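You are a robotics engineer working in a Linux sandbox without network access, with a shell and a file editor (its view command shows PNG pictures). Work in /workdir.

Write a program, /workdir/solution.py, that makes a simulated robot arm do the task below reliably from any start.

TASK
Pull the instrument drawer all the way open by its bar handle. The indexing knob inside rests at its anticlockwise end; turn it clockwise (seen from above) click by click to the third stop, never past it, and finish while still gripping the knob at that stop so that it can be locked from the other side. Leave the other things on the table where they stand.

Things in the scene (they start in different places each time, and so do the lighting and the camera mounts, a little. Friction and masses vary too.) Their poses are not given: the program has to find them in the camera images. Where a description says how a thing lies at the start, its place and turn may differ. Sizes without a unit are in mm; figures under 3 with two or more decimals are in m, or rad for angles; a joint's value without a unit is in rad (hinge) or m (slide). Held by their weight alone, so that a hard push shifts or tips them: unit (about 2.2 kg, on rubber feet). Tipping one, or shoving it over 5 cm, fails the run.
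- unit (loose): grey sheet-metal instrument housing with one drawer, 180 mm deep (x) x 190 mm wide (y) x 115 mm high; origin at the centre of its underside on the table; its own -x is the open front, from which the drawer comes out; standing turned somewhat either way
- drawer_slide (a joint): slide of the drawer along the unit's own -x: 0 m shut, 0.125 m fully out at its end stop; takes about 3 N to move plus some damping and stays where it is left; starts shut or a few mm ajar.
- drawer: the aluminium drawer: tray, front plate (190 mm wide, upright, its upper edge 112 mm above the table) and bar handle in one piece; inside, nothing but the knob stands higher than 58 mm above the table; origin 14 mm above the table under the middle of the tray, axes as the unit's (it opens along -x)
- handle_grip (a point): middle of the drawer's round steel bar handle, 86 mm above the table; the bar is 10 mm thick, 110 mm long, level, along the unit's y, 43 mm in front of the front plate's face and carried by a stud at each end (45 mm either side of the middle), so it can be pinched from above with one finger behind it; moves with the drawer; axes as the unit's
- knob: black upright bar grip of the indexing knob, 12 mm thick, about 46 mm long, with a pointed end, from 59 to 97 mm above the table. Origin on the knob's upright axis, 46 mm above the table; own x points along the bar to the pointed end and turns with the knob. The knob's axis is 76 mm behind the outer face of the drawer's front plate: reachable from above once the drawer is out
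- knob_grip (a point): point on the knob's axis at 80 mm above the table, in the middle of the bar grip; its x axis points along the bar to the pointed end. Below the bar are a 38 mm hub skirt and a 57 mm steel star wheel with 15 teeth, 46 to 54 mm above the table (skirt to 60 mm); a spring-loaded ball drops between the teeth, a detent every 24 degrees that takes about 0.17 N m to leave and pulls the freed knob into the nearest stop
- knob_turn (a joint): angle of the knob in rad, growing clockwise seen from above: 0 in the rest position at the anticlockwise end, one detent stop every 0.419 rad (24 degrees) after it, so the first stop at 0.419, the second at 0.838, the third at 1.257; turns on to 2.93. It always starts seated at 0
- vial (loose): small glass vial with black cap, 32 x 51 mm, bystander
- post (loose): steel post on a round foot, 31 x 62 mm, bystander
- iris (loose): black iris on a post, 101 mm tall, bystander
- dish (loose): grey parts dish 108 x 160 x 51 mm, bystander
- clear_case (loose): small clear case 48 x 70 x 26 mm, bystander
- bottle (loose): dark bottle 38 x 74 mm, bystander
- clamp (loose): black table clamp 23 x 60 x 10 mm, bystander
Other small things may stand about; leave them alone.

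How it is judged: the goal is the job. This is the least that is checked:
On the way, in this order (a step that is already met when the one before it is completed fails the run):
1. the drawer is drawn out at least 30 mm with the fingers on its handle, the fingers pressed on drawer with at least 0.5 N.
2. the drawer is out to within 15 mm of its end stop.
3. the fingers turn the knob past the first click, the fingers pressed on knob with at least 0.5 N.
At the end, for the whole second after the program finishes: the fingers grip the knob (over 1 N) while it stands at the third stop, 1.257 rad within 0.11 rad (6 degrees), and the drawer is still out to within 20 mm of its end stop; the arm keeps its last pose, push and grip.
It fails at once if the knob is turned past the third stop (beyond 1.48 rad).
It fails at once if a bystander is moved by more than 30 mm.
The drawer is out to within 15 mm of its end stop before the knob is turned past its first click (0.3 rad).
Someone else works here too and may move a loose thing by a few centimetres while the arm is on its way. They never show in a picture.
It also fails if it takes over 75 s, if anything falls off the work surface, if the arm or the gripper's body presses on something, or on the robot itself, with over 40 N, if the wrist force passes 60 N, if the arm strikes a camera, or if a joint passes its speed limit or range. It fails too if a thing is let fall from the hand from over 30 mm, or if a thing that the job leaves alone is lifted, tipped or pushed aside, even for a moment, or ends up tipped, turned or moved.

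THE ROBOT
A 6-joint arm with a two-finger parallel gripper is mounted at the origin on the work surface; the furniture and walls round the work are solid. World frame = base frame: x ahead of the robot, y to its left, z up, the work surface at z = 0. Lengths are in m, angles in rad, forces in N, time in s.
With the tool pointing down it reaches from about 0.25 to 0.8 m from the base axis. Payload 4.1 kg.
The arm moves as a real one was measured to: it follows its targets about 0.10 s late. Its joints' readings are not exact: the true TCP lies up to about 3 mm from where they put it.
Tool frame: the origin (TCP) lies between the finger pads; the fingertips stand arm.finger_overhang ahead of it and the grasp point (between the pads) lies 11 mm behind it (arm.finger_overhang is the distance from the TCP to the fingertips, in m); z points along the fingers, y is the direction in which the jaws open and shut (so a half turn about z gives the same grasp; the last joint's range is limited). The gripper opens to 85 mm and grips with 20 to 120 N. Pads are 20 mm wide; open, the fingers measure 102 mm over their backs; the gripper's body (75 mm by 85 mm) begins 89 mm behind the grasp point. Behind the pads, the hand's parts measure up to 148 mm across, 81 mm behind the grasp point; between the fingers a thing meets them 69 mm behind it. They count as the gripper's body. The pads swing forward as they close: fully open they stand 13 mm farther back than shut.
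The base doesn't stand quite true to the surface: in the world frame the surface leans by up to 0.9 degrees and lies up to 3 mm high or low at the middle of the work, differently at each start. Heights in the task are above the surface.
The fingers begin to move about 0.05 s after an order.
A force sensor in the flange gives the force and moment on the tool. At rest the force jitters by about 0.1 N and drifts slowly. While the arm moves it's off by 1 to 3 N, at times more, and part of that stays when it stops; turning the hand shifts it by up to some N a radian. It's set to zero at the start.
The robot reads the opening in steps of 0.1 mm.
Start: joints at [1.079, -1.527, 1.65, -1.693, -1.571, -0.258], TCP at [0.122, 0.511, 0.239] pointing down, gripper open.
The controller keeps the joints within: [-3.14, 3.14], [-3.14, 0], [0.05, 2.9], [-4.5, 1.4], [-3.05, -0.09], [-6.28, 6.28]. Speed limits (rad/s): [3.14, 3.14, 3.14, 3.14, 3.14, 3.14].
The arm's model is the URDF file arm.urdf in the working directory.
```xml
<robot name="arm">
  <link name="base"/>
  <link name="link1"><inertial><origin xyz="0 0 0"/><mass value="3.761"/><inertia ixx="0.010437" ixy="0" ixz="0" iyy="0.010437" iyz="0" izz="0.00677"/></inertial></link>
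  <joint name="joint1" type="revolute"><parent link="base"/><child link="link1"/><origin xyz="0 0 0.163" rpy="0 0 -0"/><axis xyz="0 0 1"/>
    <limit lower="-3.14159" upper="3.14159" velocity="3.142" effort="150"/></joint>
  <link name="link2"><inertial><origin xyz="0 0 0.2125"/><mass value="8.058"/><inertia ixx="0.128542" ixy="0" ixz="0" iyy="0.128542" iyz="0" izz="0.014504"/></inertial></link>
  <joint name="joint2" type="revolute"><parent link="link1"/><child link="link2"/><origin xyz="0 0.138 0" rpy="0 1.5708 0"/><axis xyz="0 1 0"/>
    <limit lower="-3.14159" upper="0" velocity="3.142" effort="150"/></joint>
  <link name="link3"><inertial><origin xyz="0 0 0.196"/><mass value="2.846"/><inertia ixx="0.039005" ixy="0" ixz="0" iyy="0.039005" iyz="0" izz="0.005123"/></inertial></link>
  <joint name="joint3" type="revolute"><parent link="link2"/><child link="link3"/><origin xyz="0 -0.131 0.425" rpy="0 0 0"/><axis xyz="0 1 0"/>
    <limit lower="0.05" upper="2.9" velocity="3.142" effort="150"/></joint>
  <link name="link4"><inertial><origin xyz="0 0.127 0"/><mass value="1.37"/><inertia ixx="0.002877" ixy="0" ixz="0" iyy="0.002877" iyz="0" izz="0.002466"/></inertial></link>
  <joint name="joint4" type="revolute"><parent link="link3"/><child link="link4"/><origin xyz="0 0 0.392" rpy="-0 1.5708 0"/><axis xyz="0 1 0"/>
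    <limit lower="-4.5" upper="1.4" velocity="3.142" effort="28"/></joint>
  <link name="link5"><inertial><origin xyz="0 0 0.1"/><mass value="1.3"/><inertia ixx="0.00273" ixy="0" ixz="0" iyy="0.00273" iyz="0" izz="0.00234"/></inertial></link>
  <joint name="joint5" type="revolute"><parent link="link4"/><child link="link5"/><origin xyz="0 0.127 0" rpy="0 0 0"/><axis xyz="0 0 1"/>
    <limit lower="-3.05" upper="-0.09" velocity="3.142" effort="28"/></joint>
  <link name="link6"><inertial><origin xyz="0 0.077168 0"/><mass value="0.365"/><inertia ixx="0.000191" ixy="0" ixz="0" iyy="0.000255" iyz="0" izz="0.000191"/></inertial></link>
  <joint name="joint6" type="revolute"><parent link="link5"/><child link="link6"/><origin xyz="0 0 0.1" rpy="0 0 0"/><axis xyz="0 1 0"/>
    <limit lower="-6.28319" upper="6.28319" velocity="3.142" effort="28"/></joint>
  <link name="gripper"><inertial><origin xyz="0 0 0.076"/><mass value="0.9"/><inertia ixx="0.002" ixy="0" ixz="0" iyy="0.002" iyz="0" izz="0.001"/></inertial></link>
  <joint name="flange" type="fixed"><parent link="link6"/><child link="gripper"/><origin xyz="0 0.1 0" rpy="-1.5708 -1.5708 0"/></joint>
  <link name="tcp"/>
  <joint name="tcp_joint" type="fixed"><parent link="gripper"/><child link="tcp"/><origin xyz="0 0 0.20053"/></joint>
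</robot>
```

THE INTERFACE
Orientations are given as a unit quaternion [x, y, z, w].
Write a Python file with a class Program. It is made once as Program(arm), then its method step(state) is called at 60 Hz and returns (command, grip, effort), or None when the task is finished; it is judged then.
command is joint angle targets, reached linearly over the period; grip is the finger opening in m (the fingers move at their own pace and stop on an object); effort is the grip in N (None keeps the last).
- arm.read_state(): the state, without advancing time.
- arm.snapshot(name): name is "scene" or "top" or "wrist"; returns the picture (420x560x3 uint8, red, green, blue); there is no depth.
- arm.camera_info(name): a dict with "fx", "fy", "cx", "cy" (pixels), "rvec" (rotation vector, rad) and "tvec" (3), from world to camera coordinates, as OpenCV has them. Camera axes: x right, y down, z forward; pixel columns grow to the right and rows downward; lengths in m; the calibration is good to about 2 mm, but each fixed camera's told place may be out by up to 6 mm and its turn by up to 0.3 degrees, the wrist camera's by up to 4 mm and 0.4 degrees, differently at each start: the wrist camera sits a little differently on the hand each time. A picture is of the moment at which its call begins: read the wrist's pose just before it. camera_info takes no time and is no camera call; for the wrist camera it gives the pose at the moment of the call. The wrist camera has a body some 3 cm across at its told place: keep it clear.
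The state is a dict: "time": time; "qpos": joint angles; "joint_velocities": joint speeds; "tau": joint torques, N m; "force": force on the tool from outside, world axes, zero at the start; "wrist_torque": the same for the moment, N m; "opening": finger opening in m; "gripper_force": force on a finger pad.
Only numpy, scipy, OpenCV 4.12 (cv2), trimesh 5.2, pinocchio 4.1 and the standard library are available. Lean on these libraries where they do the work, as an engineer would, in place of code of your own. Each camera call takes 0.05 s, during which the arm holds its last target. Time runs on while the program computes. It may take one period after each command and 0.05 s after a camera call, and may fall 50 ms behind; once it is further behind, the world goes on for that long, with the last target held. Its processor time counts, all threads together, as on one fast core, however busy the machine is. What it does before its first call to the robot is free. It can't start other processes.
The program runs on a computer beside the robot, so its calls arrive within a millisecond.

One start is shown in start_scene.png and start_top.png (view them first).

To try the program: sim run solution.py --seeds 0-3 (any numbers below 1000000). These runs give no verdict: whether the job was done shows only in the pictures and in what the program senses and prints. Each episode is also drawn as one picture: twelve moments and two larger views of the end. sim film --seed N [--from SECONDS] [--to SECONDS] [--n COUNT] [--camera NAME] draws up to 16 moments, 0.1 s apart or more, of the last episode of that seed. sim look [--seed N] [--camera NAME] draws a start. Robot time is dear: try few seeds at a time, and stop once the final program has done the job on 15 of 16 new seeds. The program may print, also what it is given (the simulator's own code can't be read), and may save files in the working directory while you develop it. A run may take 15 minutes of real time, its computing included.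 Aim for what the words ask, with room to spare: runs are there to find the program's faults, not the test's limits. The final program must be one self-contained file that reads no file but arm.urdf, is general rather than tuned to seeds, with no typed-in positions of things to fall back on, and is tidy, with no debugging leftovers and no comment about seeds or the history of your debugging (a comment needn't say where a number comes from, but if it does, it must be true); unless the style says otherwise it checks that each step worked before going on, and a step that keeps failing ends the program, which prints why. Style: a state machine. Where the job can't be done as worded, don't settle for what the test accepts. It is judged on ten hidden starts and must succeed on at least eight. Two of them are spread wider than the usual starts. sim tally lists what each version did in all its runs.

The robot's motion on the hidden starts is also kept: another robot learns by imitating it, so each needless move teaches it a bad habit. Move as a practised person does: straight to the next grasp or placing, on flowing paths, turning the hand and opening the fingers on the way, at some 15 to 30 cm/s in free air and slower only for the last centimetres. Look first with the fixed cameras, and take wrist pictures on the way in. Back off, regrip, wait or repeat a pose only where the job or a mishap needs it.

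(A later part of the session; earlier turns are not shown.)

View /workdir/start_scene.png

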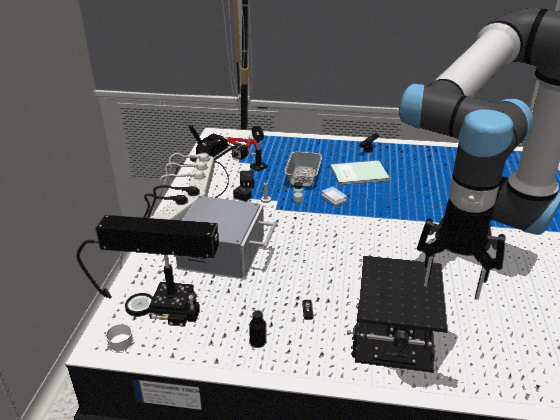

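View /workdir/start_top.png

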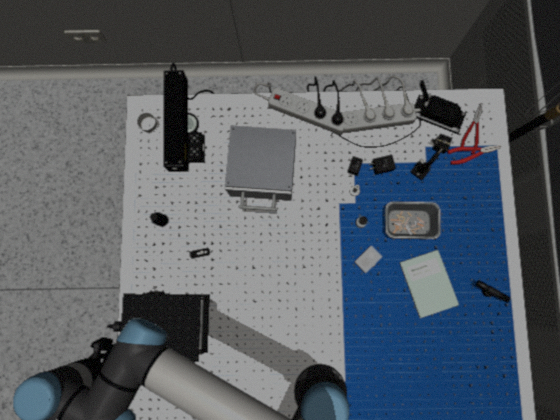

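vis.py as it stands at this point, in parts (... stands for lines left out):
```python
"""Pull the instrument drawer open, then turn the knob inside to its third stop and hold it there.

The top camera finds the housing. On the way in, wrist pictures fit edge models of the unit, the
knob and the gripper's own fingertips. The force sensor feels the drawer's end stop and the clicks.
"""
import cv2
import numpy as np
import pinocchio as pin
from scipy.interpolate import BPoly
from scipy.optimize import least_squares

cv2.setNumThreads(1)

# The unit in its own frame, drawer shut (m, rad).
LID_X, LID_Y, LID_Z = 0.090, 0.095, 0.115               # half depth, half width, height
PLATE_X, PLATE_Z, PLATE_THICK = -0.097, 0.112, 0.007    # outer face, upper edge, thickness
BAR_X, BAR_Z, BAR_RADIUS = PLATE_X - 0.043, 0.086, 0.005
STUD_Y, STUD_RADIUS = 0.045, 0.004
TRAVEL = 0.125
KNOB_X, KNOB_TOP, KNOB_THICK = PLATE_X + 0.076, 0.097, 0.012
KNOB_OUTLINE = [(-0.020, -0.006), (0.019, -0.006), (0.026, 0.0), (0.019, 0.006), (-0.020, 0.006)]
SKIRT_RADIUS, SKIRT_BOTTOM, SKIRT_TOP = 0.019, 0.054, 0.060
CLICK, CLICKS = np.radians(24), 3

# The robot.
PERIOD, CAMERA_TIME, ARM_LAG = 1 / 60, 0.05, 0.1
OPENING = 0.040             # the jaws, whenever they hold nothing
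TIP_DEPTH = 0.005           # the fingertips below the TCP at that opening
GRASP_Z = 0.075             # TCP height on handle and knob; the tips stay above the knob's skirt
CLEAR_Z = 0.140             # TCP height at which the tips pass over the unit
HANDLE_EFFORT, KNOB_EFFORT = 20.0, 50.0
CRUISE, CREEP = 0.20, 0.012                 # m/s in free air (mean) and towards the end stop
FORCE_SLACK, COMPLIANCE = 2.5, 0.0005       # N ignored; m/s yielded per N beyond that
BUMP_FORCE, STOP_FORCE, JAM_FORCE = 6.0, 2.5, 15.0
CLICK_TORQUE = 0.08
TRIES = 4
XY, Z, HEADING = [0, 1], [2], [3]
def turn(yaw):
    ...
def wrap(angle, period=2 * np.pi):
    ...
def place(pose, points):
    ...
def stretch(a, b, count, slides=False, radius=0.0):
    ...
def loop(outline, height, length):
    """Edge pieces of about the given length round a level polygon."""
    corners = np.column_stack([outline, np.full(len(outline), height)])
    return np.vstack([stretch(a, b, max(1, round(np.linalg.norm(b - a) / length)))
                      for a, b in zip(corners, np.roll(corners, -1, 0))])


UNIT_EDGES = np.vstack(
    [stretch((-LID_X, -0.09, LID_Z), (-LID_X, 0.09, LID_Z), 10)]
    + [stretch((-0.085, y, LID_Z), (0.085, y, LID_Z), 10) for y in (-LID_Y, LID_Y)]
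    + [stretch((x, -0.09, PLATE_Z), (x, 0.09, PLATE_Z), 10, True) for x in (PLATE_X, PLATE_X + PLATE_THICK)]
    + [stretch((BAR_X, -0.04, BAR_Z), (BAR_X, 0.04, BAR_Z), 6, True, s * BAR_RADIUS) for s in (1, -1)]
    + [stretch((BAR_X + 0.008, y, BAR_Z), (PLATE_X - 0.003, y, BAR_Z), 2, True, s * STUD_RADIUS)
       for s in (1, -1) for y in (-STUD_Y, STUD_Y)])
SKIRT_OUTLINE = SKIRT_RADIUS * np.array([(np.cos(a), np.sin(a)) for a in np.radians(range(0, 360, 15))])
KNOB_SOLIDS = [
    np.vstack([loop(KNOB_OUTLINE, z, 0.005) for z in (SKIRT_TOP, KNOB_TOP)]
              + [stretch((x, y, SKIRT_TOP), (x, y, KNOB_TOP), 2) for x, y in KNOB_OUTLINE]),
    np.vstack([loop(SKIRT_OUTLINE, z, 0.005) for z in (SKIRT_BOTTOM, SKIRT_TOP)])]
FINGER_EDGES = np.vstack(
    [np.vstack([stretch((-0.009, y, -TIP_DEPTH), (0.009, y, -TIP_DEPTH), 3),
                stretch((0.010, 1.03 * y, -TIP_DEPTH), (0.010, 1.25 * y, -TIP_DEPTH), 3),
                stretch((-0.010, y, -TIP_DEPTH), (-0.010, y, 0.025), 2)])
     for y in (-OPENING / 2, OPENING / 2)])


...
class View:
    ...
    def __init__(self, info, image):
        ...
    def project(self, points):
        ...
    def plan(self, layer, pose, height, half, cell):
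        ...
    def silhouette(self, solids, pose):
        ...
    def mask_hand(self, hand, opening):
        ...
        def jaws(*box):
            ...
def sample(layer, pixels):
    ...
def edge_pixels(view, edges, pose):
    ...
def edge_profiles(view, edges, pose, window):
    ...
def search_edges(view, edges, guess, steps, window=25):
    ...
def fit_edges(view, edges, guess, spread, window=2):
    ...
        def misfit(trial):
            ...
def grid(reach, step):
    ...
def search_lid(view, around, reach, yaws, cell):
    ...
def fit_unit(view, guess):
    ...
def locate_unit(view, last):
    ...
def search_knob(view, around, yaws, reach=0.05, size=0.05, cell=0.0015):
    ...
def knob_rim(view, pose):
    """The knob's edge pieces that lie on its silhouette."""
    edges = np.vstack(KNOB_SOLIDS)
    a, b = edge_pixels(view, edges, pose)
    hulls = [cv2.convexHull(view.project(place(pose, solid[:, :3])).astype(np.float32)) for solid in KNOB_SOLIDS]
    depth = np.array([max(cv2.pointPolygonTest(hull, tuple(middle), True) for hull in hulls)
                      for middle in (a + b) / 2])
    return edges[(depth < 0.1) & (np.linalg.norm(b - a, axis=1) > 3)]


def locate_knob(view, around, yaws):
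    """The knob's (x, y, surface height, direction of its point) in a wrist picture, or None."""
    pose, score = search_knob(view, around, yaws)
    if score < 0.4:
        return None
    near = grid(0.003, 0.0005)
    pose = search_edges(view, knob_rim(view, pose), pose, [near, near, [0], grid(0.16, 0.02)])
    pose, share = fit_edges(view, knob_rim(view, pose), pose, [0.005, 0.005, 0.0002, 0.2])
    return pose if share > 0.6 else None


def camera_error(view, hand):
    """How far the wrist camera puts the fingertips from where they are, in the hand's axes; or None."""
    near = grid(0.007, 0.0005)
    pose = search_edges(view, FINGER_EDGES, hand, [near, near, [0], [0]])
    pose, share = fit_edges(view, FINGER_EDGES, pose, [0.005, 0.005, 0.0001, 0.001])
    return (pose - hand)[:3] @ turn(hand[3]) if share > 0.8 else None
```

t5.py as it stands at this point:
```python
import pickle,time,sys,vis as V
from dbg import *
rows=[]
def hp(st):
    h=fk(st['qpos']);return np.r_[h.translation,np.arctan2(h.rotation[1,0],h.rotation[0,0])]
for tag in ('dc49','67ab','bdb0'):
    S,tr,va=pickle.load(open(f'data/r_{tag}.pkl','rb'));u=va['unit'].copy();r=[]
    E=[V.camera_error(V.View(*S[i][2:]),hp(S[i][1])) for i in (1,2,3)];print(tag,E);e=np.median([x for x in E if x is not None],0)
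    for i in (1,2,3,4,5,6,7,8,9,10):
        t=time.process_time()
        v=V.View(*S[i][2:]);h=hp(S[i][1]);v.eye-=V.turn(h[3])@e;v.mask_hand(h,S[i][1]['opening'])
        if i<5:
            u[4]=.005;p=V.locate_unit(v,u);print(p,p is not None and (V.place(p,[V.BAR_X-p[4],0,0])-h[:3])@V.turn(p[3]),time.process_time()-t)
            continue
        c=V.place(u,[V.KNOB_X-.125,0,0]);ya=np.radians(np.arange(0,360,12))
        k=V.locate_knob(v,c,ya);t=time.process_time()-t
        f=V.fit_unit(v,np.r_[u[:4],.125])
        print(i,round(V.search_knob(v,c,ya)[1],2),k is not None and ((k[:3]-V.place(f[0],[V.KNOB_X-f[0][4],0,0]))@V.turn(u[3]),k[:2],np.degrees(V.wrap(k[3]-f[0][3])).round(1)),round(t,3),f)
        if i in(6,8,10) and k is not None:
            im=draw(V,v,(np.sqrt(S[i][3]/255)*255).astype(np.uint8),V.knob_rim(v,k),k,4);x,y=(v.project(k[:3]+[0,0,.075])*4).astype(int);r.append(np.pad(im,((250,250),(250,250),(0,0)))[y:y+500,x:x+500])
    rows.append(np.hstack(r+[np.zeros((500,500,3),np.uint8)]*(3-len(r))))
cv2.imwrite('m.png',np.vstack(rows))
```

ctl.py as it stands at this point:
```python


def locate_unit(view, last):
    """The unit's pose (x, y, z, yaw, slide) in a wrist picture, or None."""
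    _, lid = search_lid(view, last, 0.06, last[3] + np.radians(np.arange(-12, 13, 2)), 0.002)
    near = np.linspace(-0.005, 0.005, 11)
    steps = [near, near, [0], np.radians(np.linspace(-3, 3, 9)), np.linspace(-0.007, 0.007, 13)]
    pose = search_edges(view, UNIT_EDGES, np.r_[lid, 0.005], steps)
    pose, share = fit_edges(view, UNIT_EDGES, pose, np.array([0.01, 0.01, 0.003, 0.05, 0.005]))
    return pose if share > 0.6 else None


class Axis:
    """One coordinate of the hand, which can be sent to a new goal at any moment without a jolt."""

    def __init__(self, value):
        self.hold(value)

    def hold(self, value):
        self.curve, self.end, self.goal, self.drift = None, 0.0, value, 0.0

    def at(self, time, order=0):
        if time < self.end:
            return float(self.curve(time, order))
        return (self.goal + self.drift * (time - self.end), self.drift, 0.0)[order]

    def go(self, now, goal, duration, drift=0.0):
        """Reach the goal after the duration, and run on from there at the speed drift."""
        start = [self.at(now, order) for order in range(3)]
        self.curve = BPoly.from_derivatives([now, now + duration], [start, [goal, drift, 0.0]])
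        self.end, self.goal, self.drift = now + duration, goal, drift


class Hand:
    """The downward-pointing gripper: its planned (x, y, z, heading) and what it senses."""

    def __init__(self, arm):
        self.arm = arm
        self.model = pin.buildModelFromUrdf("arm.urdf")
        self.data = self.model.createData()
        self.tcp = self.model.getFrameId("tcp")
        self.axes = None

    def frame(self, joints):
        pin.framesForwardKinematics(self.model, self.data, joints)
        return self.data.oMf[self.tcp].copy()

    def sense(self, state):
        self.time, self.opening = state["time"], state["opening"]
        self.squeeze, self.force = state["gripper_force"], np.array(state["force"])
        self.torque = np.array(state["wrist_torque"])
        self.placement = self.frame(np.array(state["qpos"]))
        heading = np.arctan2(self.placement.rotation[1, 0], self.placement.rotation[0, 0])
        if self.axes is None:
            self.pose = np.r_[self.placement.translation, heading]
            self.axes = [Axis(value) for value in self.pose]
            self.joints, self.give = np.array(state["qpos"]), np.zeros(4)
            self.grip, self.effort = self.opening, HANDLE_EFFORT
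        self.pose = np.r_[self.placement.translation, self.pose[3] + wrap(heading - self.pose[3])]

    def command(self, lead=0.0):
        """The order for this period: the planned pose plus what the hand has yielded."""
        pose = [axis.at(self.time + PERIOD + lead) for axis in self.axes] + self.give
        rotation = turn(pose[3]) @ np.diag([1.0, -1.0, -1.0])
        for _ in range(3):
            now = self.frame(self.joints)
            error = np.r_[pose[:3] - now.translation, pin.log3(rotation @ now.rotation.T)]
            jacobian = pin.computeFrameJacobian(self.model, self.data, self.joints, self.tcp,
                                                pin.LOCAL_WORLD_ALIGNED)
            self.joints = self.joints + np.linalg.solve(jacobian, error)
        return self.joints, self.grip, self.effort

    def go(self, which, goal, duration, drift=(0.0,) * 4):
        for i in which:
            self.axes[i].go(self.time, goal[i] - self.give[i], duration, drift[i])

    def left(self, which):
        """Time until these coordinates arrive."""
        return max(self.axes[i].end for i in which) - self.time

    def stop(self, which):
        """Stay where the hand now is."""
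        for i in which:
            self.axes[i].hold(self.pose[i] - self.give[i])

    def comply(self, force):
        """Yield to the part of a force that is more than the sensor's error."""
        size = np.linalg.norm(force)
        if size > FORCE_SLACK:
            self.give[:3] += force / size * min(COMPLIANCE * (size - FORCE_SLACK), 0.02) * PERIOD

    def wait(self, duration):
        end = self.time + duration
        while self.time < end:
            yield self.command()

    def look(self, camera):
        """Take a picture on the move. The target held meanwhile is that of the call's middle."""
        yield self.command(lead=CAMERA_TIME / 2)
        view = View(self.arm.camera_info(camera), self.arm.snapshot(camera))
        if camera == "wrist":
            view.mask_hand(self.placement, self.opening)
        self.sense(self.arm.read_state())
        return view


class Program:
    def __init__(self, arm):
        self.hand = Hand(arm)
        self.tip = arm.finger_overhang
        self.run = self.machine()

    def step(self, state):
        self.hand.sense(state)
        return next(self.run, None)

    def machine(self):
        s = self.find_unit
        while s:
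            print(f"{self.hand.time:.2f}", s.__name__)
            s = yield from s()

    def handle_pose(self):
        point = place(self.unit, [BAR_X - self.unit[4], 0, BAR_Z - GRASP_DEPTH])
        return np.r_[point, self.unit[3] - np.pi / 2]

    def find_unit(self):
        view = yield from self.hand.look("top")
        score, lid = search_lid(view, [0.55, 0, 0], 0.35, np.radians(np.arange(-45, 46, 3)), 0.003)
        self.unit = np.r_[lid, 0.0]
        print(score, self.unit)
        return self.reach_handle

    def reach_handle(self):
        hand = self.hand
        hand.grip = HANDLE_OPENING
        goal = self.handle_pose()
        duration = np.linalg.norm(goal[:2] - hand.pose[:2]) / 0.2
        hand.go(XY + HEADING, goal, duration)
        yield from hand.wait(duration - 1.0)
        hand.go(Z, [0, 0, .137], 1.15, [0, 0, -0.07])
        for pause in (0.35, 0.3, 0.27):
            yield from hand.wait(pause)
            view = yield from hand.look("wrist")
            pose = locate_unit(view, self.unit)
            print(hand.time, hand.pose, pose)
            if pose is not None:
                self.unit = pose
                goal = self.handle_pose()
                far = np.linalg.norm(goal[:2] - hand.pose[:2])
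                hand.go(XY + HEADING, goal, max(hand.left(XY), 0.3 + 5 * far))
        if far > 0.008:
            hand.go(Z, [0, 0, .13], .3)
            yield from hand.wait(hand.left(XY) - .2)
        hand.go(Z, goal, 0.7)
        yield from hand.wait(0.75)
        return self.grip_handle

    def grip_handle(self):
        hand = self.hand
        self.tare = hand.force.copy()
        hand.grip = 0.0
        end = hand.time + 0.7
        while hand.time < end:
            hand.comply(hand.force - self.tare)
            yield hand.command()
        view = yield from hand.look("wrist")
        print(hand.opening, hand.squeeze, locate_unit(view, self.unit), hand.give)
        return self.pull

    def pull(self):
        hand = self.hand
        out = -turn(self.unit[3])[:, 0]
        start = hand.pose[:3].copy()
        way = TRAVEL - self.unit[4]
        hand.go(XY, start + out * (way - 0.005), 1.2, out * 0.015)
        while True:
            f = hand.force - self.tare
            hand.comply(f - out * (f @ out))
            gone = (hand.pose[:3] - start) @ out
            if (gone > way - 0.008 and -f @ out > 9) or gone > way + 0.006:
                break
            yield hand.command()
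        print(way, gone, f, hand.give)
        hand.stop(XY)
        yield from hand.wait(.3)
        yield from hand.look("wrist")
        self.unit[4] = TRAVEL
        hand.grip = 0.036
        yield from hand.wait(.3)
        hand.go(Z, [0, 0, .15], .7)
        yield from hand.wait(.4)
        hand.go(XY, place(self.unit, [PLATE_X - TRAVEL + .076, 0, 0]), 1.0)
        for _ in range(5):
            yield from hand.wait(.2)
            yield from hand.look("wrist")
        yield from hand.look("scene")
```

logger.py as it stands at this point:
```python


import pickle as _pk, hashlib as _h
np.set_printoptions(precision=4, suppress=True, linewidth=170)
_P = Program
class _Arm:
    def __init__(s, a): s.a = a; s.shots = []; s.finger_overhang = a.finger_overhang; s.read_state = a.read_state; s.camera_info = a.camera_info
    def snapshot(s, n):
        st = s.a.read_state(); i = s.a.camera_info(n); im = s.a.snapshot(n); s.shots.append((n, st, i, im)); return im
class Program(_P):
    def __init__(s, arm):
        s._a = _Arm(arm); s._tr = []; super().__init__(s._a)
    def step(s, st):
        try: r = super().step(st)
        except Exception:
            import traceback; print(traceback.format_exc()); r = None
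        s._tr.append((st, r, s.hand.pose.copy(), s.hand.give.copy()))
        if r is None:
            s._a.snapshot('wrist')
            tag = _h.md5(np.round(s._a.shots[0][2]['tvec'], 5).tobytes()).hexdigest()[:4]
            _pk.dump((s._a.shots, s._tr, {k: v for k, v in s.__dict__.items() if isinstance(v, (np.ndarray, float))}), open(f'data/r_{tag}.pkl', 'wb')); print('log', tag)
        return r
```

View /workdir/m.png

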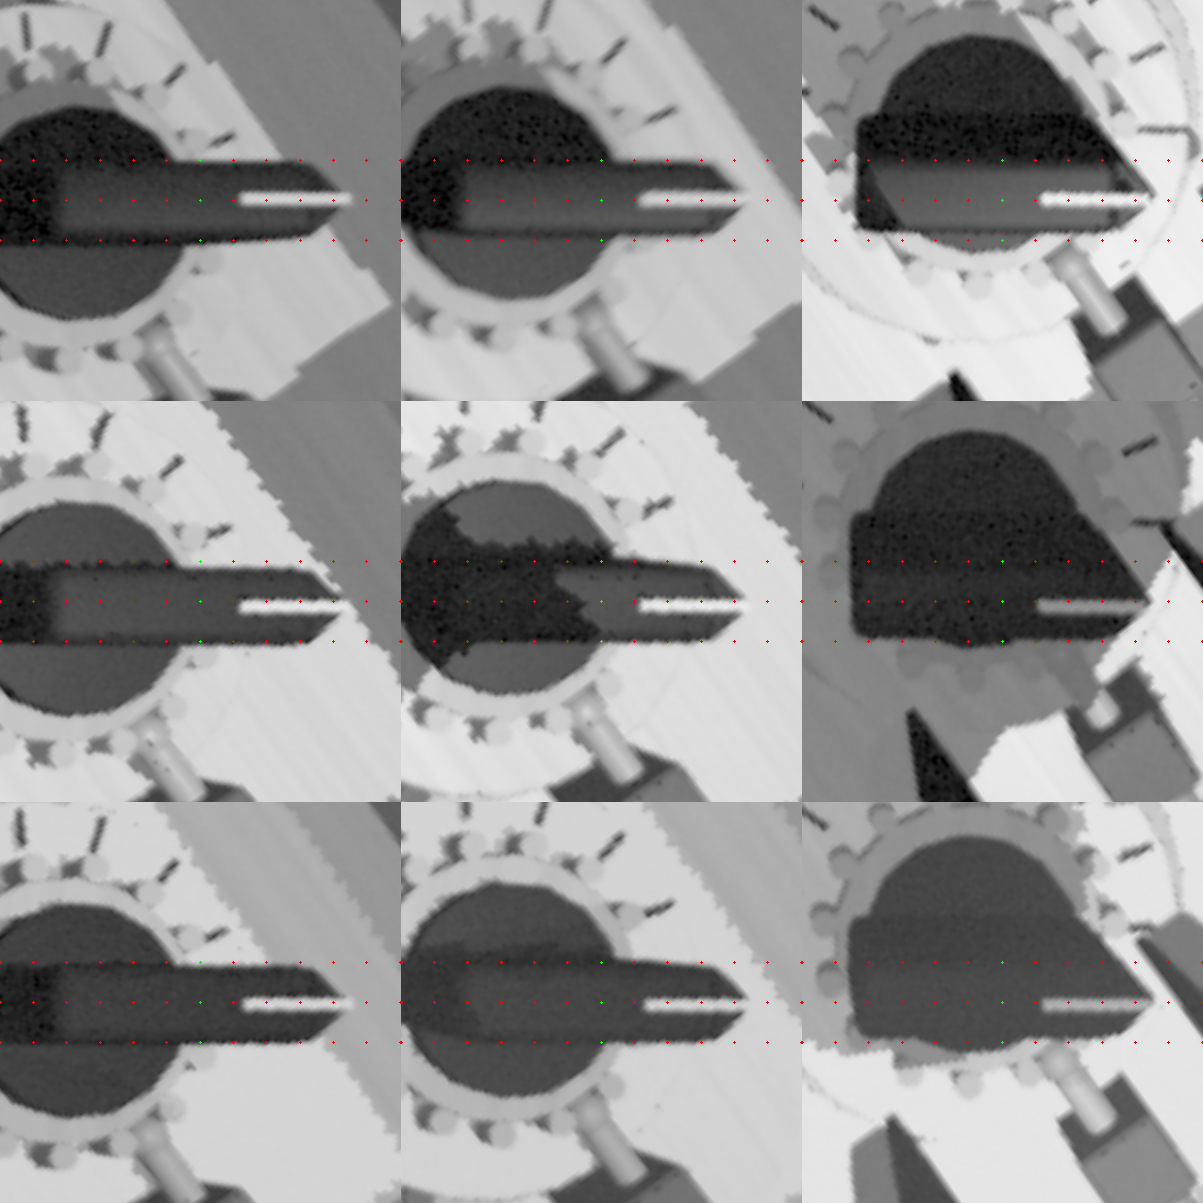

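```bash
cd /workdir; python3 - <<'E'
s=open('vis.py').read()
s=s.replace("[(-0.020, -0.006), (0.019, -0.006), (0.026, 0.0), (0.019, 0.006), (-0.020, 0.006)]","[(-0.0215, -0.0057), (0.017, -0.0057), (0.023, 0.0), (0.017, 0.0057), (-0.0215, 0.0057)]")
s=s.replace("FINGER_EDGES = np","INDEX_LINE = np.vstack([stretch((0.007, y, KNOB_TOP), (0.021, y, KNOB_TOP), 4) for y in (-0.0011, 0.0011)])\nFINGER_EDGES = np")
s=s.replace('''    """The knob's edge pieces that lie on its silhouette."""''','''    """The knob's edges that show: those on its silhouette, and the white line at its point."""''')
s=s.replace("return edges[(depth < 0.1) & (np.linalg.norm(b - a, axis=1) > 3)]","return np.vstack([edges[(depth < 0.1) & (np.linalg.norm(b - a, axis=1) > 3)], INDEX_LINE])")
s=s.replace('knob_rim','knob_edges')
a=s.index("def locate_knob");b=s.index("def camera_error")
s=s[:a]+'''def fit_knob(view, guess):
    near = grid(0.003, 0.0005)
    pose = search_edges(view, knob_edges(view, guess), guess, [near, near, [0], grid(0.16, 0.02)])
    return fit_edges(view, knob_edges(view, pose), pose, [0.005, 0.005, 0.0002, 0.2])


def locate_knob(view, around):
    """The knob's (x, y, surface height, direction of its point) in a wrist picture, or None."""
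    rough, score = search_knob(view, around, np.radians(range(0, 180, 10)))
    fits = [fit_knob(view, rough + [0, 0, 0, flip]) for flip in (0, np.pi)]
    pose, share = max(fits, key=lambda fit: fit[1])
    return pose if score > 0.4 and share > 0.7 else None


'''+s[b:]
open('vis.py','w').write(s)
s=open('t5.py').read()
s=s.replace('knob_rim','knob_edges').replace("V.locate_knob(v,c,ya)","V.locate_knob(v,c)").replace("round(t,3),f)","round(t,3),k is not None and [round(V.fit_knob(v,k+[0,0,0,x])[1],2) for x in (0,np.pi)])")
open('t5.py','w').write(s)
E
python3 t5.py
```

View /workdir/m.png

```text
dc49 [array([-0.0022, -0.0003,  0.    ]), array([-0.0022, -0.0003,  0.    ]), array([-0.0021, -0.0003,  0.    ])]
[ 0.6947  0.1979 -0.0017 -0.0532  0.0065] [ 0.0512 -0.0384 -0.2338] 0.04855828400000006
[ 0.6936  0.1996 -0.0007 -0.046   0.0064] [ 0.0033 -0.0069 -0.1919] 0.0460912710000001
[ 0.6931  0.2001 -0.0008 -0.0414  0.0063] [-0.0002 -0.0021 -0.1501] 0.044227150999999854
[ 0.6863  0.1999 -0.0004 -0.0461 -0.0007] [ 0.0001 -0.002  -0.0752] 0.06792426200000001
5 0.96 (array([ 0.0009, -0.0073,  0.0016]), array([0.5403, 0.1995]), np.float64(35.6)) 0.048 [np.float64(0.86), np.float64(0.73)]
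6 0.95 (array([ 0.0008, -0.0085, -0.001 ]), array([0.5416, 0.1991]), np.float64(34.9)) 0.042 [np.float64(0.97), np.float64(0.86)]
7 0.83 (array([ 0.001 , -0.0082,  0.0005]), array([0.5421, 0.1988]), np.float64(35.3)) 0.042 [np.float64(0.9), np.float64(0.69)]
8 0.68 False 0.041 False
9 0.8 (array([-0.0013,  0.0002, -0.0027]), array([0.5408, 0.1978]), np.float64(35.4)) 0.049 [np.float64(0.97), np.float64(0.83)]
10 0.8 (array([-0.0014,  0.0003, -0.0027]), array([0.5407, 0.1978]), np.float64(35.3)) 0.041 [np.float64(1.0), np.float64(0.69)]
67ab [array([0.0002, 0.0003, 0.    ]), array([0.0008, 0.0003, 0.    ]), array([0.0002, 0.0003, 0.    ])]
[ 0.6786  0.1835  0.0012  0.3858 -0.0005] [ 0.0248 -0.025  -0.2309] 0.03265438300000012
[ 0.6782  0.1828  0.0009  0.3835 -0.0005] [ 0.0034  0.0103 -0.1903] 0.029136650999999958
[0.6797 0.1834 0.0013 0.3812 0.0012] [-0.0006  0.0004 -0.1481] 0.029622302999999572
[ 0.6778  0.1828 -0.0002  0.3841 -0.0009] [-0.0001  0.0002 -0.0765] 0.02772860300000035
5 0.79 (array([0.0007, 0.0007, 0.0018]), array([0.5371, 0.1274]), np.float64(27.9)) 0.036 [np.float64(1.0), np.float64(0.82)]
6 0.74 (array([0.0004, 0.0003, 0.001 ]), array([0.5376, 0.127 ]), np.float64(37.6)) 0.049 [np.float64(0.97), np.float64(0.71)]
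7 0.8 (array([-0.0002,  0.0005,  0.0004]), array([0.538 , 0.1265]), np.float64(37.8)) 0.041 [np.float64(1.0), np.float64(0.83)]
8 0.94 (array([0.0004, 0.0003, 0.0032]), array([0.5382, 0.1262]), np.float64(36.7)) 0.037 [np.float64(0.96), np.float64(0.71)]
9 1.07 (array([ 0.0008, -0.0002,  0.0043]), array([0.5384, 0.1258]), np.float64(36.9)) 0.035 [np.float64(0.92), np.float64(0.83)]
10 1.08 (array([ 0.0007, -0.0002,  0.0041]), array([0.5385, 0.1258]), np.float64(36.8)) 0.033 [np.float64(0.92), np.float64(0.77)]
bdb0 [array([ 0.0024,  0.0004, -0.    ]), array([ 0.0023,  0.0004, -0.    ]), array([ 0.0023,  0.0004, -0.    ])]
[ 0.6689  0.0579 -0.0009 -0.4813  0.0063] [ 0.0593 -0.0119 -0.233 ] 0.028927377000000032
[ 0.6671  0.0575 -0.0015 -0.4785  0.0052] [ 0.0093 -0.0004 -0.1928] 0.029778443999999737
[ 0.6676  0.0573 -0.0002 -0.4773  0.0061] [-0.0011  0.0017 -0.1495] 0.02840257200000007
[ 0.6667  0.0578 -0.0002 -0.4783  0.0048] [-0.0001  0.0016 -0.0743] 0.02659169600000011
5 0.7 (array([ 0.0011,  0.0005, -0.0007]), array([0.5379, 0.1266]), np.float64(36.7)) 0.033 [np.float64(1.0), np.float64(1.0)]
6 0.91 (array([ 0.0005,  0.0011, -0.0041]), array([0.5381, 0.1259]), np.float64(37.0)) 0.04 [np.float64(1.0), np.float64(0.82)]
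7 0.78 (array([ 0.0003,  0.0001, -0.001 ]), array([0.5375, 0.1253]), np.float64(36.4)) 0.033 [np.float64(1.0), np.float64(0.79)]
8 0.62 (array([-0.0007,  0.0001, -0.0027]), array([0.537 , 0.1245]), np.float64(35.6)) 0.033 [np.float64(1.0), np.float64(0.67)]
9 0.65 (array([-0.0016, -0.    , -0.0032]), array([0.5366, 0.1241]), np.float64(36.2)) 0.032 [np.float64(1.0), np.float64(0.69)]
10 0.65 (array([-0.0016, -0.    , -0.0032]), array([0.5366, 0.1241]), np.float64(36.2)) 0.033 [np.float64(1.0), np.float64(0.76)]
```

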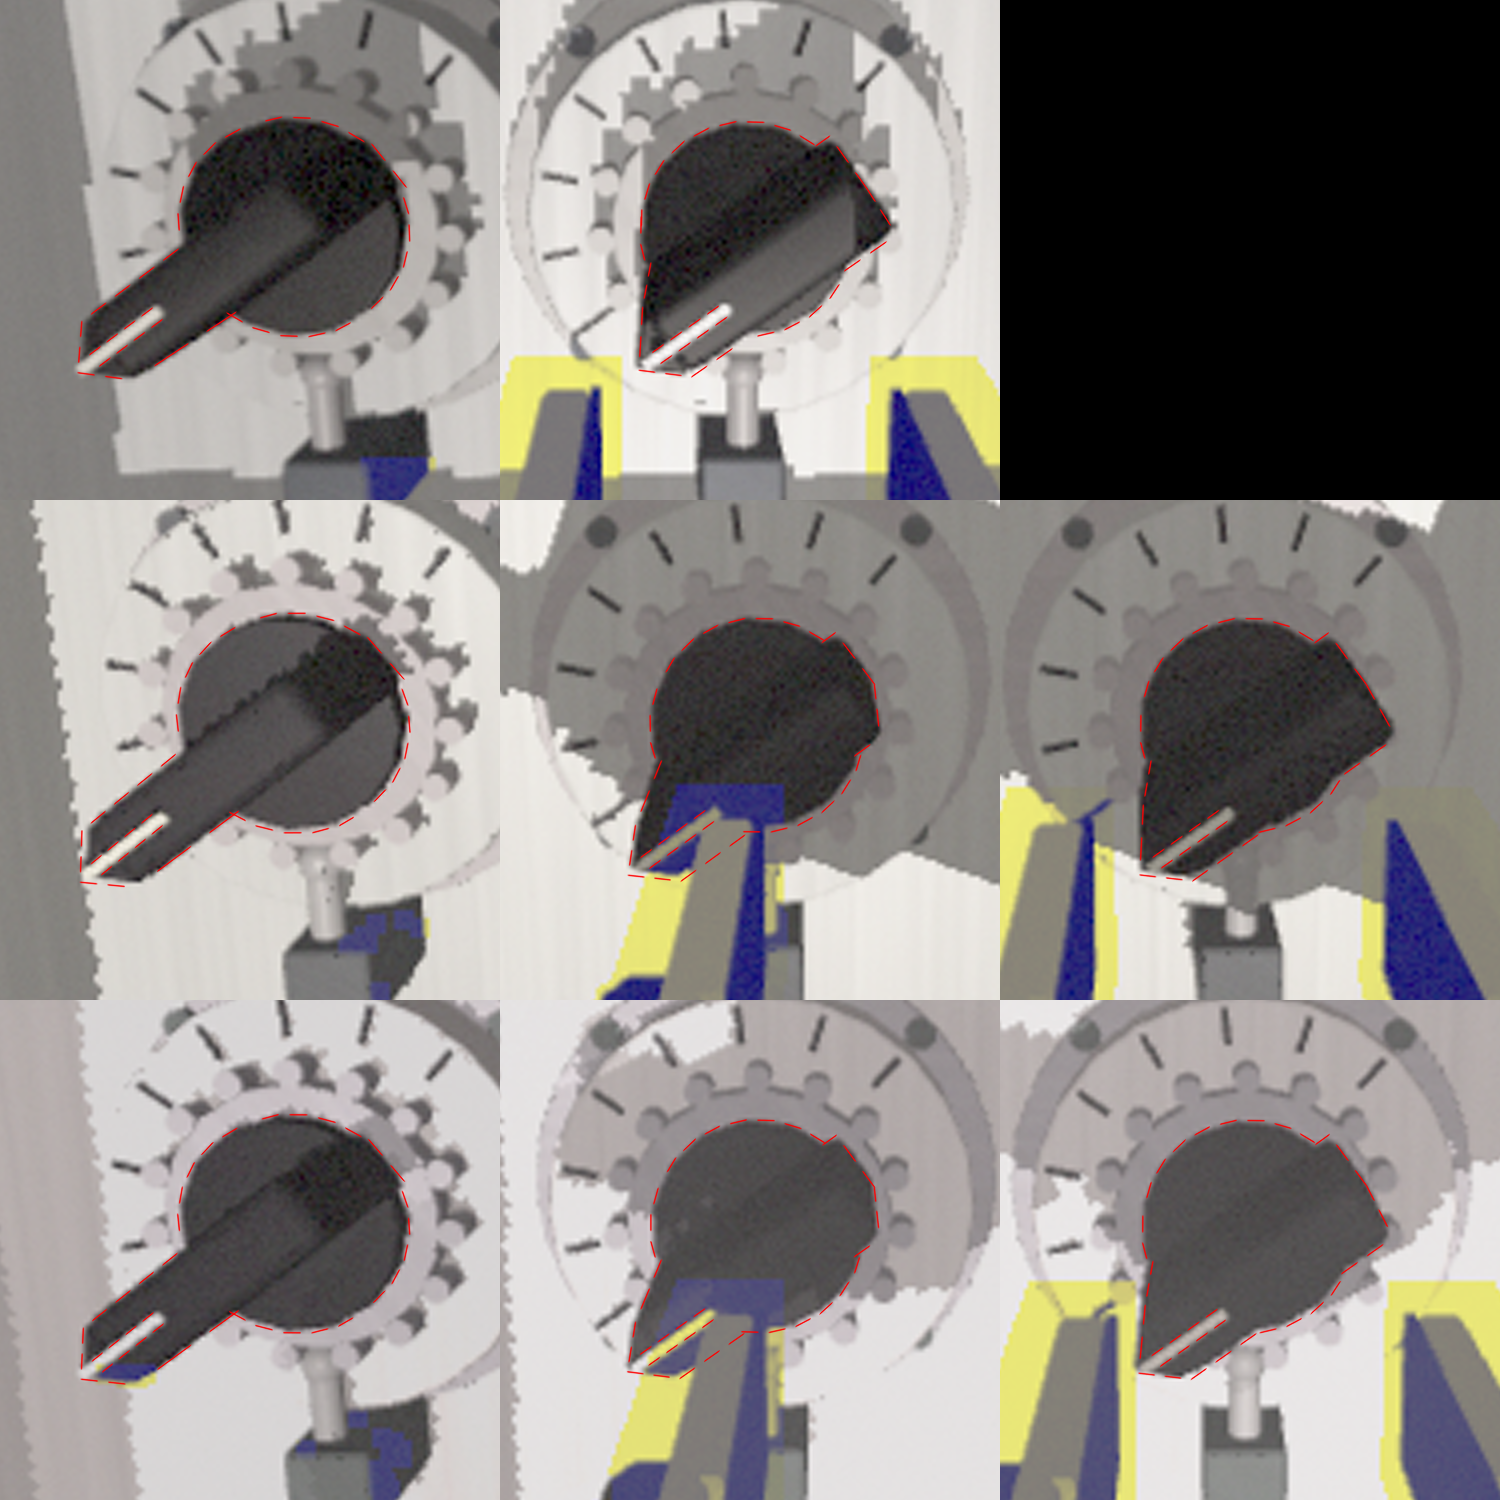

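```bash
cd /workdir; cat > ctl.py <<'E'


# ---------------------------------------------------------------- motion

class Axis:
    """One coordinate of the hand, which can be sent to a new goal at any moment without a jolt."""

    def __init__(self, value):
        self.hold(value)

    def hold(self, value):
        self.curve, self.end, self.goal, self.drift = None, 0.0, value, 0.0

    def at(self, time, order=0):
        if time < self.end:
            return float(self.curve(time, order))
        return (self.goal + self.drift * (time - self.end), self.drift, 0.0)[order]

    def go(self, now, goal, duration, drift):
        """Reach the goal after the duration, and run on from there at the speed drift."""
        start = [self.at(now, order) for order in range(3)]
        self.curve = BPoly.from_derivatives([now, now + duration], [start, [goal, drift, 0.0]])
        self.end, self.goal, self.drift = now + duration, goal, drift


class Hand:
    """The downward-pointing gripper: its planned (x, y, z, heading) and what it senses."""

    def __init__(self, arm):
        self.arm = arm
        self.model = pin.buildModelFromUrdf("arm.urdf")
        self.data = self.model.createData()
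        self.tcp = self.model.getFrameId("tcp")
        self.give = np.zeros(4)         # how far the hand has yielded from its plan
        self.camera_errors = []
        self.pose = np.zeros(4)
        state = arm.read_state()
        self.sense(state)
        self.joints = np.array(state["qpos"])
        self.axes = [Axis(value) for value in self.pose]
        self.grip, self.effort = self.opening, HANDLE_EFFORT

    def frame(self, joints):
        pin.framesForwardKinematics(self.model, self.data, joints)
        return self.data.oMf[self.tcp]

    def sense(self, state):
        self.time, self.opening, self.squeeze = state["time"], state["opening"], state["gripper_force"]
        self.force, self.twist = np.array(state["force"]), state["wrist_torque"][2]
        frame = self.frame(np.array(state["qpos"]))
        heading = np.arctan2(frame.rotation[1, 0], frame.rotation[0, 0])
        self.pose = np.r_[frame.translation, self.pose[3] + wrap(heading - self.pose[3])]

    def command(self, lead=0.0):
        """The order for this period."""
        pose = self.give + [axis.at(self.time + PERIOD + lead) for axis in self.axes]
        rotation = turn(pose[3]) @ np.diag([1.0, -1.0, -1.0])
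        for _ in range(3):
            frame = self.frame(self.joints)
            error = np.r_[pose[:3] - frame.translation, pin.log3(rotation @ frame.rotation.T)]
            jacobian = pin.computeFrameJacobian(self.model, self.data, self.joints, self.tcp,
                                                pin.LOCAL_WORLD_ALIGNED)
            self.joints = self.joints + np.linalg.solve(jacobian, error)
        return self.joints, self.grip, self.effort

    def go(self, which, goal, duration, drift=0.0):
        """Send some coordinates to a goal: one number, or a pose from which they are taken."""
        for i in which:
            value, speed = (v[i] if np.ndim(v) else v for v in (goal, drift))
            self.axes[i].go(self.time, value - self.give[i], duration, speed)

    def steer(self, goal):
        """Head for the place above a goal, taking longer than planned only if it has moved."""
        change = goal - self.give - [axis.goal for axis in self.axes]
        needed = 0.25 + max(np.linalg.norm(change[:2]) / 0.12, abs(change[3]) / 1.2)
        self.go(XY + HEADING, goal, max(self.left(XY), needed))

    def left(self, which):
        """Time until these coordinates are planned to arrive."""
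        return max(self.axes[i].end for i in which) - self.time

    def stop(self, which):
        for i in which:
            self.axes[i].hold(self.pose[i] - self.give[i])

    def comply(self, force):
        """Yield to the part of a force that is more than the sensor's error."""
        size = np.linalg.norm(force)
        if size > FORCE_SLACK:
            self.give[:3] += force / size * min(COMPLIANCE * (size - FORCE_SLACK), 0.02) * PERIOD

    def holds(self, thickness):
        return self.squeeze > 0.6 * self.effort and abs(self.opening - thickness) < 0.005

    def wait(self, duration):
        end = self.time + duration
        while self.time < end:
            yield self.command()

    def look(self, camera):
        """Take a picture on the move. The target held meanwhile is that of the call's middle."""
        yield self.command(lead=CAMERA_TIME / 2)
        view = View(self.arm.camera_info(camera), self.arm.snapshot(camera))
        if camera == "wrist":
            self.calibrate(view)
            view.mask_hand(self.pose, self.opening)
        self.sense(self.arm.read_state())
        return view

    def calibrate(self, view):
        """Shift the wrist camera's told place until the fingertips appear where they are."""
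        if len(self.camera_errors) < 3 and abs(self.opening - OPENING) < 0.001:
            error = camera_error(view, self.pose)
            if error is not None:
                self.camera_errors.append(error)
        if self.camera_errors:
            view.eye -= turn(self.pose[3]) @ np.median(self.camera_errors, axis=0)


# ---------------------------------------------------------------- the task

class Failure(Exception):
    """A step keeps failing."""


class Program:
    """A state machine. Each state is a generator that yields arm orders and returns the next state.

    find_unit > reach_handle > lower > grip_handle > pull > reach_knob > lower > grip_knob
    > click (three times) > hold. After a mishap, realign lifts the hand and looks again.
    """

    def __init__(self, arm):
        self.hand = Hand(arm)
        self.unit = None            # x, y, z, yaw, slide
        self.goal = None            # the hand's pose for the next grasp
        self.drawer_out = False
        self.rest_heading = None    # the hand's heading on the knob at its anticlockwise end
        self.tare = np.zeros(3)
        self.setbacks = Counter()
        self.orders = self.run()

    def step(self, state):
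        self.hand.sense(state)
        return next(self.orders, None)

    def run(self):
        state = self.find_unit
        try:
            while state:
                state = yield from state()
        except Failure as failure:
            print(f"Giving up: {failure}.")

    def retry(self, state, why):
        self.setbacks[why] += 1
        if self.setbacks[why] >= TRIES:
            raise Failure(why)
        print(f"{self.hand.time:.1f} s: {why}; trying again.")
        return state

    # ---- looking

    def handle_grasp(self):
        """Jaws across the bar, with the wrist camera on the side away from the lamp."""
        return np.r_[place(self.unit, [BAR_X - self.unit[4], 0, GRASP_Z]), self.unit[3] - np.pi / 2]

    def sight(self):
        """Renew the goal from a wrist picture. Tells whether the handle or knob was found."""
        view = yield from self.hand.look("wrist")
        if self.drawer_out:
            knob = locate_knob(view, self.goal[:3] - [0, 0, GRASP_Z])
            if knob is None:
                return False
            # Of the two headings that fit the bar, the one that turns the camera away from the housing.
            usual = self.unit[3] - np.pi
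            self.goal = np.r_[knob[:2], self.goal[2], usual + wrap(knob[3] - usual, np.pi)]
        else:
            unit = locate_unit(view, self.unit)
            if unit is None:
                return False
            self.unit = unit
            self.goal = self.handle_grasp()
        return True

    def track(self):
        if (yield from self.sight()):
            self.hand.steer(self.goal)

    # ---- states

    def find_unit(self):
        view = yield from self.hand.look("top")
        lid, score = search_lid(view, WORK_CENTRE, WORK_REACH, grid(0.8, 0.05), 0.003)
        if score < 1.0:
            return self.retry(self.find_unit, "the top camera does not show the unit")
        self.unit = np.r_[lid, 0.005]
        self.goal = self.handle_grasp()
        return self.reach_handle

    def reach_handle(self):
        """Cross the table at the starting height, and sink towards the handle at the end."""
        hand = self.hand
        hand.grip = OPENING
        hand.go(XY + HEADING, self.goal, max(np.linalg.norm(self.goal[:2] - hand.pose[:2]) / CRUISE, 2.0))
        yield from hand.wait(hand.left(XY) - 0.9)
        hand.go(Z, CLEAR_Z + 0.02, 1.0, drift=-0.1)
        yield from hand.wait(0.25)
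        yield from self.track()
        yield from hand.wait(0.25)
        yield from self.track()
        yield from hand.wait(hand.left(Z))
        return self.lower

    def lower(self):
        """Come down round the handle or knob, checking on the way that it is still in place."""
        hand = self.hand
        name = "knob" if self.drawer_out else "handle"
        hand.go(Z, self.goal, 1.0)
        free = hand.force
        for height in LOOK_HEIGHTS:
            if hand.pose[2] - self.goal[2] < height - 0.01:
                continue
            while hand.pose[2] - self.goal[2] > height and hand.left(Z) > -ARM_LAG:
                if np.linalg.norm(hand.force - free) > BUMP_FORCE or hand.squeeze > 1.0:
                    hand.stop(XY + Z)
                    return self.retry(self.realign, f"the fingers touch something above the {name}")
                yield hand.command()
            if not (yield from self.sight()):
                return self.retry(self.realign, f"the wrist camera does not show the {name}")
            along, across, _ = (self.goal - hand.pose)[:3] @ turn(self.goal[3])
            if abs(along) > 0.015 or abs(across) > 0.008 or abs(self.goal[3] - hand.pose[3]) > 0.2:
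                return self.retry(self.realign, f"the {name} is not under the fingers")
            hand.steer(self.goal)
            hand.go(Z, self.goal, max(hand.left(Z), 0.2))
        return self.grip_knob if self.drawer_out else self.grip_handle

    def realign(self):
        """Get the open fingers above the unit and over the goal; go higher if it can't be seen."""
        hand = self.hand
        hand.grip = OPENING
        clear = self.unit[2] + CLEAR_Z
        hand.go(Z, clear, 0.25 + max(clear - hand.pose[2], 0) / 0.12)
        if hand.pose[2] < clear - 0.01:
            hand.stop(XY + HEADING)
            yield from hand.wait(hand.left(Z))
        while not (yield from self.sight()):
            self.retry(self.realign, "the wrist camera has lost sight of the unit")
            hand.go(Z, hand.pose[2] + 0.03, 0.4)
            yield from hand.wait(0.5)
        hand.steer(self.goal)
        yield from hand.wait(hand.left(XY) - 0.1)
        return self.lower

    def close_on(self, thickness, effort):
        """Shut the jaws, letting the hand centre itself. Tells whether they hold such a bar."""
        hand = self.hand
        self.tare = hand.force
        hand.grip, hand.effort = 0.0, effort
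        deadline, held = hand.time + 1.5, 0
        while held < 5 and hand.time < deadline:
            hand.comply(hand.force - self.tare)
            yield hand.command()
            held = held + 1 if hand.holds(thickness) else 0
        return held > 0

    def grip_handle(self):
        if (yield from self.close_on(2 * BAR_RADIUS, HANDLE_EFFORT)):
            return self.pull
        return self.retry(self.realign, "the fingers miss the handle")

    def pull(self):
        """Draw the drawer out, creeping over the last millimetres until its end stop is felt."""
        hand = self.hand
        out = -turn(self.unit[3])[:, 0]

        def remaining():
            return TRAVEL - BAR_X - (hand.pose - self.unit[:4])[:3] @ out

        way = max(remaining() - 0.003, 0.0)
        hand.go(XY, hand.pose[:3] + out * way, 0.3 + way / 0.13, drift=out * CREEP)
        drag = []
        while remaining() > -0.005 and hand.holds(2 * BAR_RADIUS):
            force = hand.force - self.tare
            drag.append(-force @ out)
            rise = np.mean(drag[-2:]) - np.median(drag[-18:])
            if np.mean(drag[-3:]) > JAM_FORCE or (remaining() < 0.005 and rise > STOP_FORCE):
                break
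            hand.comply(force + out * drag[-1])
            yield hand.command()
        hand.stop(XY)
        self.unit[4] = TRAVEL - remaining()
        if not hand.holds(2 * BAR_RADIUS):
            return self.retry(self.realign, "the handle slips from the fingers")
        if remaining() > 0.008:
            yield from hand.wait(0.3)
            return self.retry(self.pull, "the drawer sticks")
        self.drawer_out = True
        return self.reach_knob

    def reach_knob(self):
        """Let go and hop over the front plate, turning the hand to the knob's bar."""
        hand = self.hand
        hand.grip = OPENING
        self.goal = np.r_[place(self.unit, [KNOB_X - self.unit[4], 0, GRASP_Z]), hand.pose[3]]
        yield from self.sight()
        hand.go(Z, self.unit[2] + CLEAR_Z + 0.018, 0.7)
        yield from hand.wait(0.3)
        hand.go(XY + HEADING, self.goal, 1.1)
        yield from hand.wait(0.35)
        yield from self.track()
        yield from hand.wait(hand.left(XY) - 0.3)
        return self.lower

    def grip_knob(self):
        if self.rest_heading is None:
            self.rest_heading = self.goal[3]
        if (yield from self.close_on(KNOB_THICK, KNOB_EFFORT)):
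            return self.click
        return self.retry(self.realign, "the fingers miss the knob")

    def click(self):
        """Turn on to the next stop: the detent must first resist and then give way."""
        hand = self.hand
        stop = round((self.rest_heading - hand.pose[3]) / CLICK) + 1
        if stop > CLICKS:
            return self.hold
        hand.go(HEADING, self.rest_heading - stop * CLICK, CLICK_TIME)
        twist = []
        while hand.left(HEADING) > -ARM_LAG / 2:
            twist.append(hand.twist)
            hand.comply(hand.force - self.tare)
            yield hand.command()
        if not hand.holds(KNOB_THICK):
            return self.retry(self.realign, "the knob slips from the fingers")
        if np.max(np.maximum.accumulate(twist) - twist) < CLICK_TORQUE:
            return self.retry(self.realign, "no click is felt")
        return self.click

    def hold(self):
        """Come to rest with the knob in the fingers."""
        hand = self.hand
        yield from hand.wait(0.2)
        if not hand.holds(KNOB_THICK):
            return self.retry(self.realign, "the knob slips from the fingers")
        turned = self.rest_heading - hand.pose[3]
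        if abs(turned - CLICKS * CLICK) > CLICK / 4:
            raise Failure(f"the knob stands at {np.degrees(turned):.0f} degrees, not at its third stop")
        print("Done: the drawer is out and the knob is held at its third stop.")
        return None
E
python3 - <<'E'
s=open('vis.py').read()
s=s.replace('import cv2\n','from collections import Counter\n\nimport cv2\n',1)
a=s.index('# The robot.');b=s.index('# -------')
s=s[:a]+'''# The robot and how it moves (m, s, N).
PERIOD, CAMERA_TIME, ARM_LAG = 1 / 60, 0.05, 0.1
WORK_CENTRE, WORK_REACH = (0.6, 0.0, 0.0), 0.35     # the square of table searched for the unit
OPENING = 0.040                         # the jaws, whenever they hold nothing
TIP_DEPTH = 0.005                       # the fingertips below the TCP at that opening
GRASP_Z = 0.075                         # TCP height on handle and knob: the tips clear the skirt
CLEAR_Z = 0.132                         # TCP height at which the tips pass over the unit
LOOK_HEIGHTS = (0.070, 0.040, 0.006)    # wrist pictures this far above a grasp
CRUISE, CREEP = 0.20, 0.012             # mean speed in free air; speed against the end stop
CLICK_TIME = 0.55
HANDLE_EFFORT, KNOB_EFFORT = 20.0, 50.0
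FORCE_SLACK, COMPLIANCE = 2.5, 0.0005   # force ignored; speed yielded per N beyond it
BUMP_FORCE, STOP_FORCE, JAM_FORCE = 6.0, 2.0, 12.0
CLICK_TORQUE = 0.08                     # least drop in torque that counts as a click, N m
TRIES = 4
XY, Z, HEADING = [0, 1], [2], [3]


'''+s[b:]
open('vis.py','w').write(s)
s=open('logger.py').read()
s=s.replace("    def step(s, st):","""    def sight(s):
        r = yield from super().sight()
        print(f"   {s.hand.time:.2f} z={s.hand.pose[2]:.3f}", r, s.goal, s.unit[4].round(4) if not s.drawer_out else np.degrees(s.goal[3]-s.unit[3]+np.pi).round(1))
        return r
    def step(s, st):""")
open('logger.py','w').write(s)
E
cat vis.py ctl.py > solution.py; cat solution.py logger.py > dev.py; sim run dev.py --seeds 1-3
```

```text
seed 1: ran (11.87 s, 0.07 s of it while the program computed)
  peaks (forces smoothed over 0.04 s; joint_speed as a share of its limit): {'wrist_N': 7.88, 'joint_speed': 0.65}
  printed:
       2.45 z=0.235 True [ 0.5332  0.0642  0.0758 -1.3699] -0.0005
       2.77 z=0.205 True [ 0.5308  0.0617  0.073  -1.3684] -0.0005
       3.38 z=0.135 True [ 0.5296  0.061   0.0741 -1.3634] 0.0033
       3.65 z=0.105 True [ 0.5291  0.0612  0.0748 -1.363 ] -0.0005
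       4.02 z=0.077 True [ 0.5287  0.0615  0.0756 -1.3653] 0.0028
       6.10 z=0.076 True [ 0.5246  0.0622  0.0756 -2.2532] 39.1
       6.82 z=0.149 True [ 0.5254  0.0615  0.0756 -2.5041] 24.8
       7.57 z=0.140 True [ 0.5258  0.0601  0.0756 -2.3107] 35.8
       7.85 z=0.105 True [ 0.5256  0.06    0.0756 -2.3027] 36.3
       8.15 z=0.078 True [ 0.5253  0.0601  0.0756 -2.3127] 35.7
    Done: the drawer is out and the knob is held at its third stop.
    log c095
seed 2: ran (12.11 s, 0.07 s of it while the program computed)
  peaks (forces smoothed over 0.04 s; joint_speed as a share of its limit): {'wrist_N': 7.69, 'joint_speed': 0.48}; upsets: ['unit was moved 19 mm at 3.0 s']
  printed:
       2.12 z=0.235 True [ 0.5485  0.2058  0.0731 -1.6237] 0.0065
       2.44 z=0.205 True [ 0.5477  0.2062  0.073  -1.6173] 0.0065
       3.06 z=0.135 True [ 0.5636  0.1977  0.0749 -1.6158] 0.0059
    3.1 s: the handle is not under the fingers; trying again.
       3.12 z=0.128 True [ 0.5634  0.197   0.076  -1.6179] 0.0058
       3.99 z=0.108 True [ 0.5635  0.1968  0.0756 -1.6176] 0.0055
       4.36 z=0.078 True [ 0.5633  0.1969  0.0756 -1.6183] 0.0056
       6.34 z=0.076 True [ 0.5635  0.1986  0.0756 -2.4929] 39.9
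       7.06 z=0.149 True [ 0.5643  0.1976  0.0756 -2.5765] 35.1
       7.81 z=0.140 True [ 0.5637  0.1966  0.0756 -2.559 ] 36.1
       8.09 z=0.104 True [ 0.5634  0.1964  0.0756 -2.5518] 36.5
       8.39 z=0.078 True [ 0.5632  0.1964  0.0756 -2.5561] 36.3
    Done: the drawer is out and the knob is held at its third stop.
    log dc49
seed 3: ran (11.81 s, 0.21 s of it while the program computed)
  peaks (forces smoothed over 0.04 s; joint_speed as a share of its limit): {'wrist_N': 8.22, 'joint_speed': 0.6}; upsets: ['unit was moved 25 mm at 2.4 s']
  printed:
       2.48 z=0.235 True [ 0.5491  0.1313  0.0759 -1.1852] -0.0005
       2.81 z=0.204 True [ 0.5489  0.1307  0.0756 -1.1862] -0.0005
       3.39 z=0.138 True [ 0.5485  0.1309  0.0761 -1.1883] -0.0005
       3.67 z=0.107 True [ 0.5482  0.1309  0.076  -1.1881] -0.0006
       4.06 z=0.079 True [ 0.5479  0.1308  0.0759 -1.1882] -0.0006
       6.01 z=0.074 True [ 0.543   0.1302  0.0759 -2.2641] 28.4
       6.72 z=0.150 True [ 0.5433  0.1292  0.0759 -2.1369] 35.6
       7.49 z=0.140 True [ 0.5435  0.1282  0.0759 -2.0991] 37.8
       7.78 z=0.105 True [ 0.5433  0.128   0.0759 -2.0921] 38.2
       8.07 z=0.078 True [ 0.5429  0.1281  0.0759 -2.0952] 38.0
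    Done: the drawer is out and the knob is held at its third stop.
    log 67ab
seed 1 drawn, picture: /workdir/pics/film_11_1.png
seed 2 drawn, picture: /workdir/pics/film_11_2.png
seed 3 drawn, picture: /workdir/pics/film_11_3.png
3 run
```

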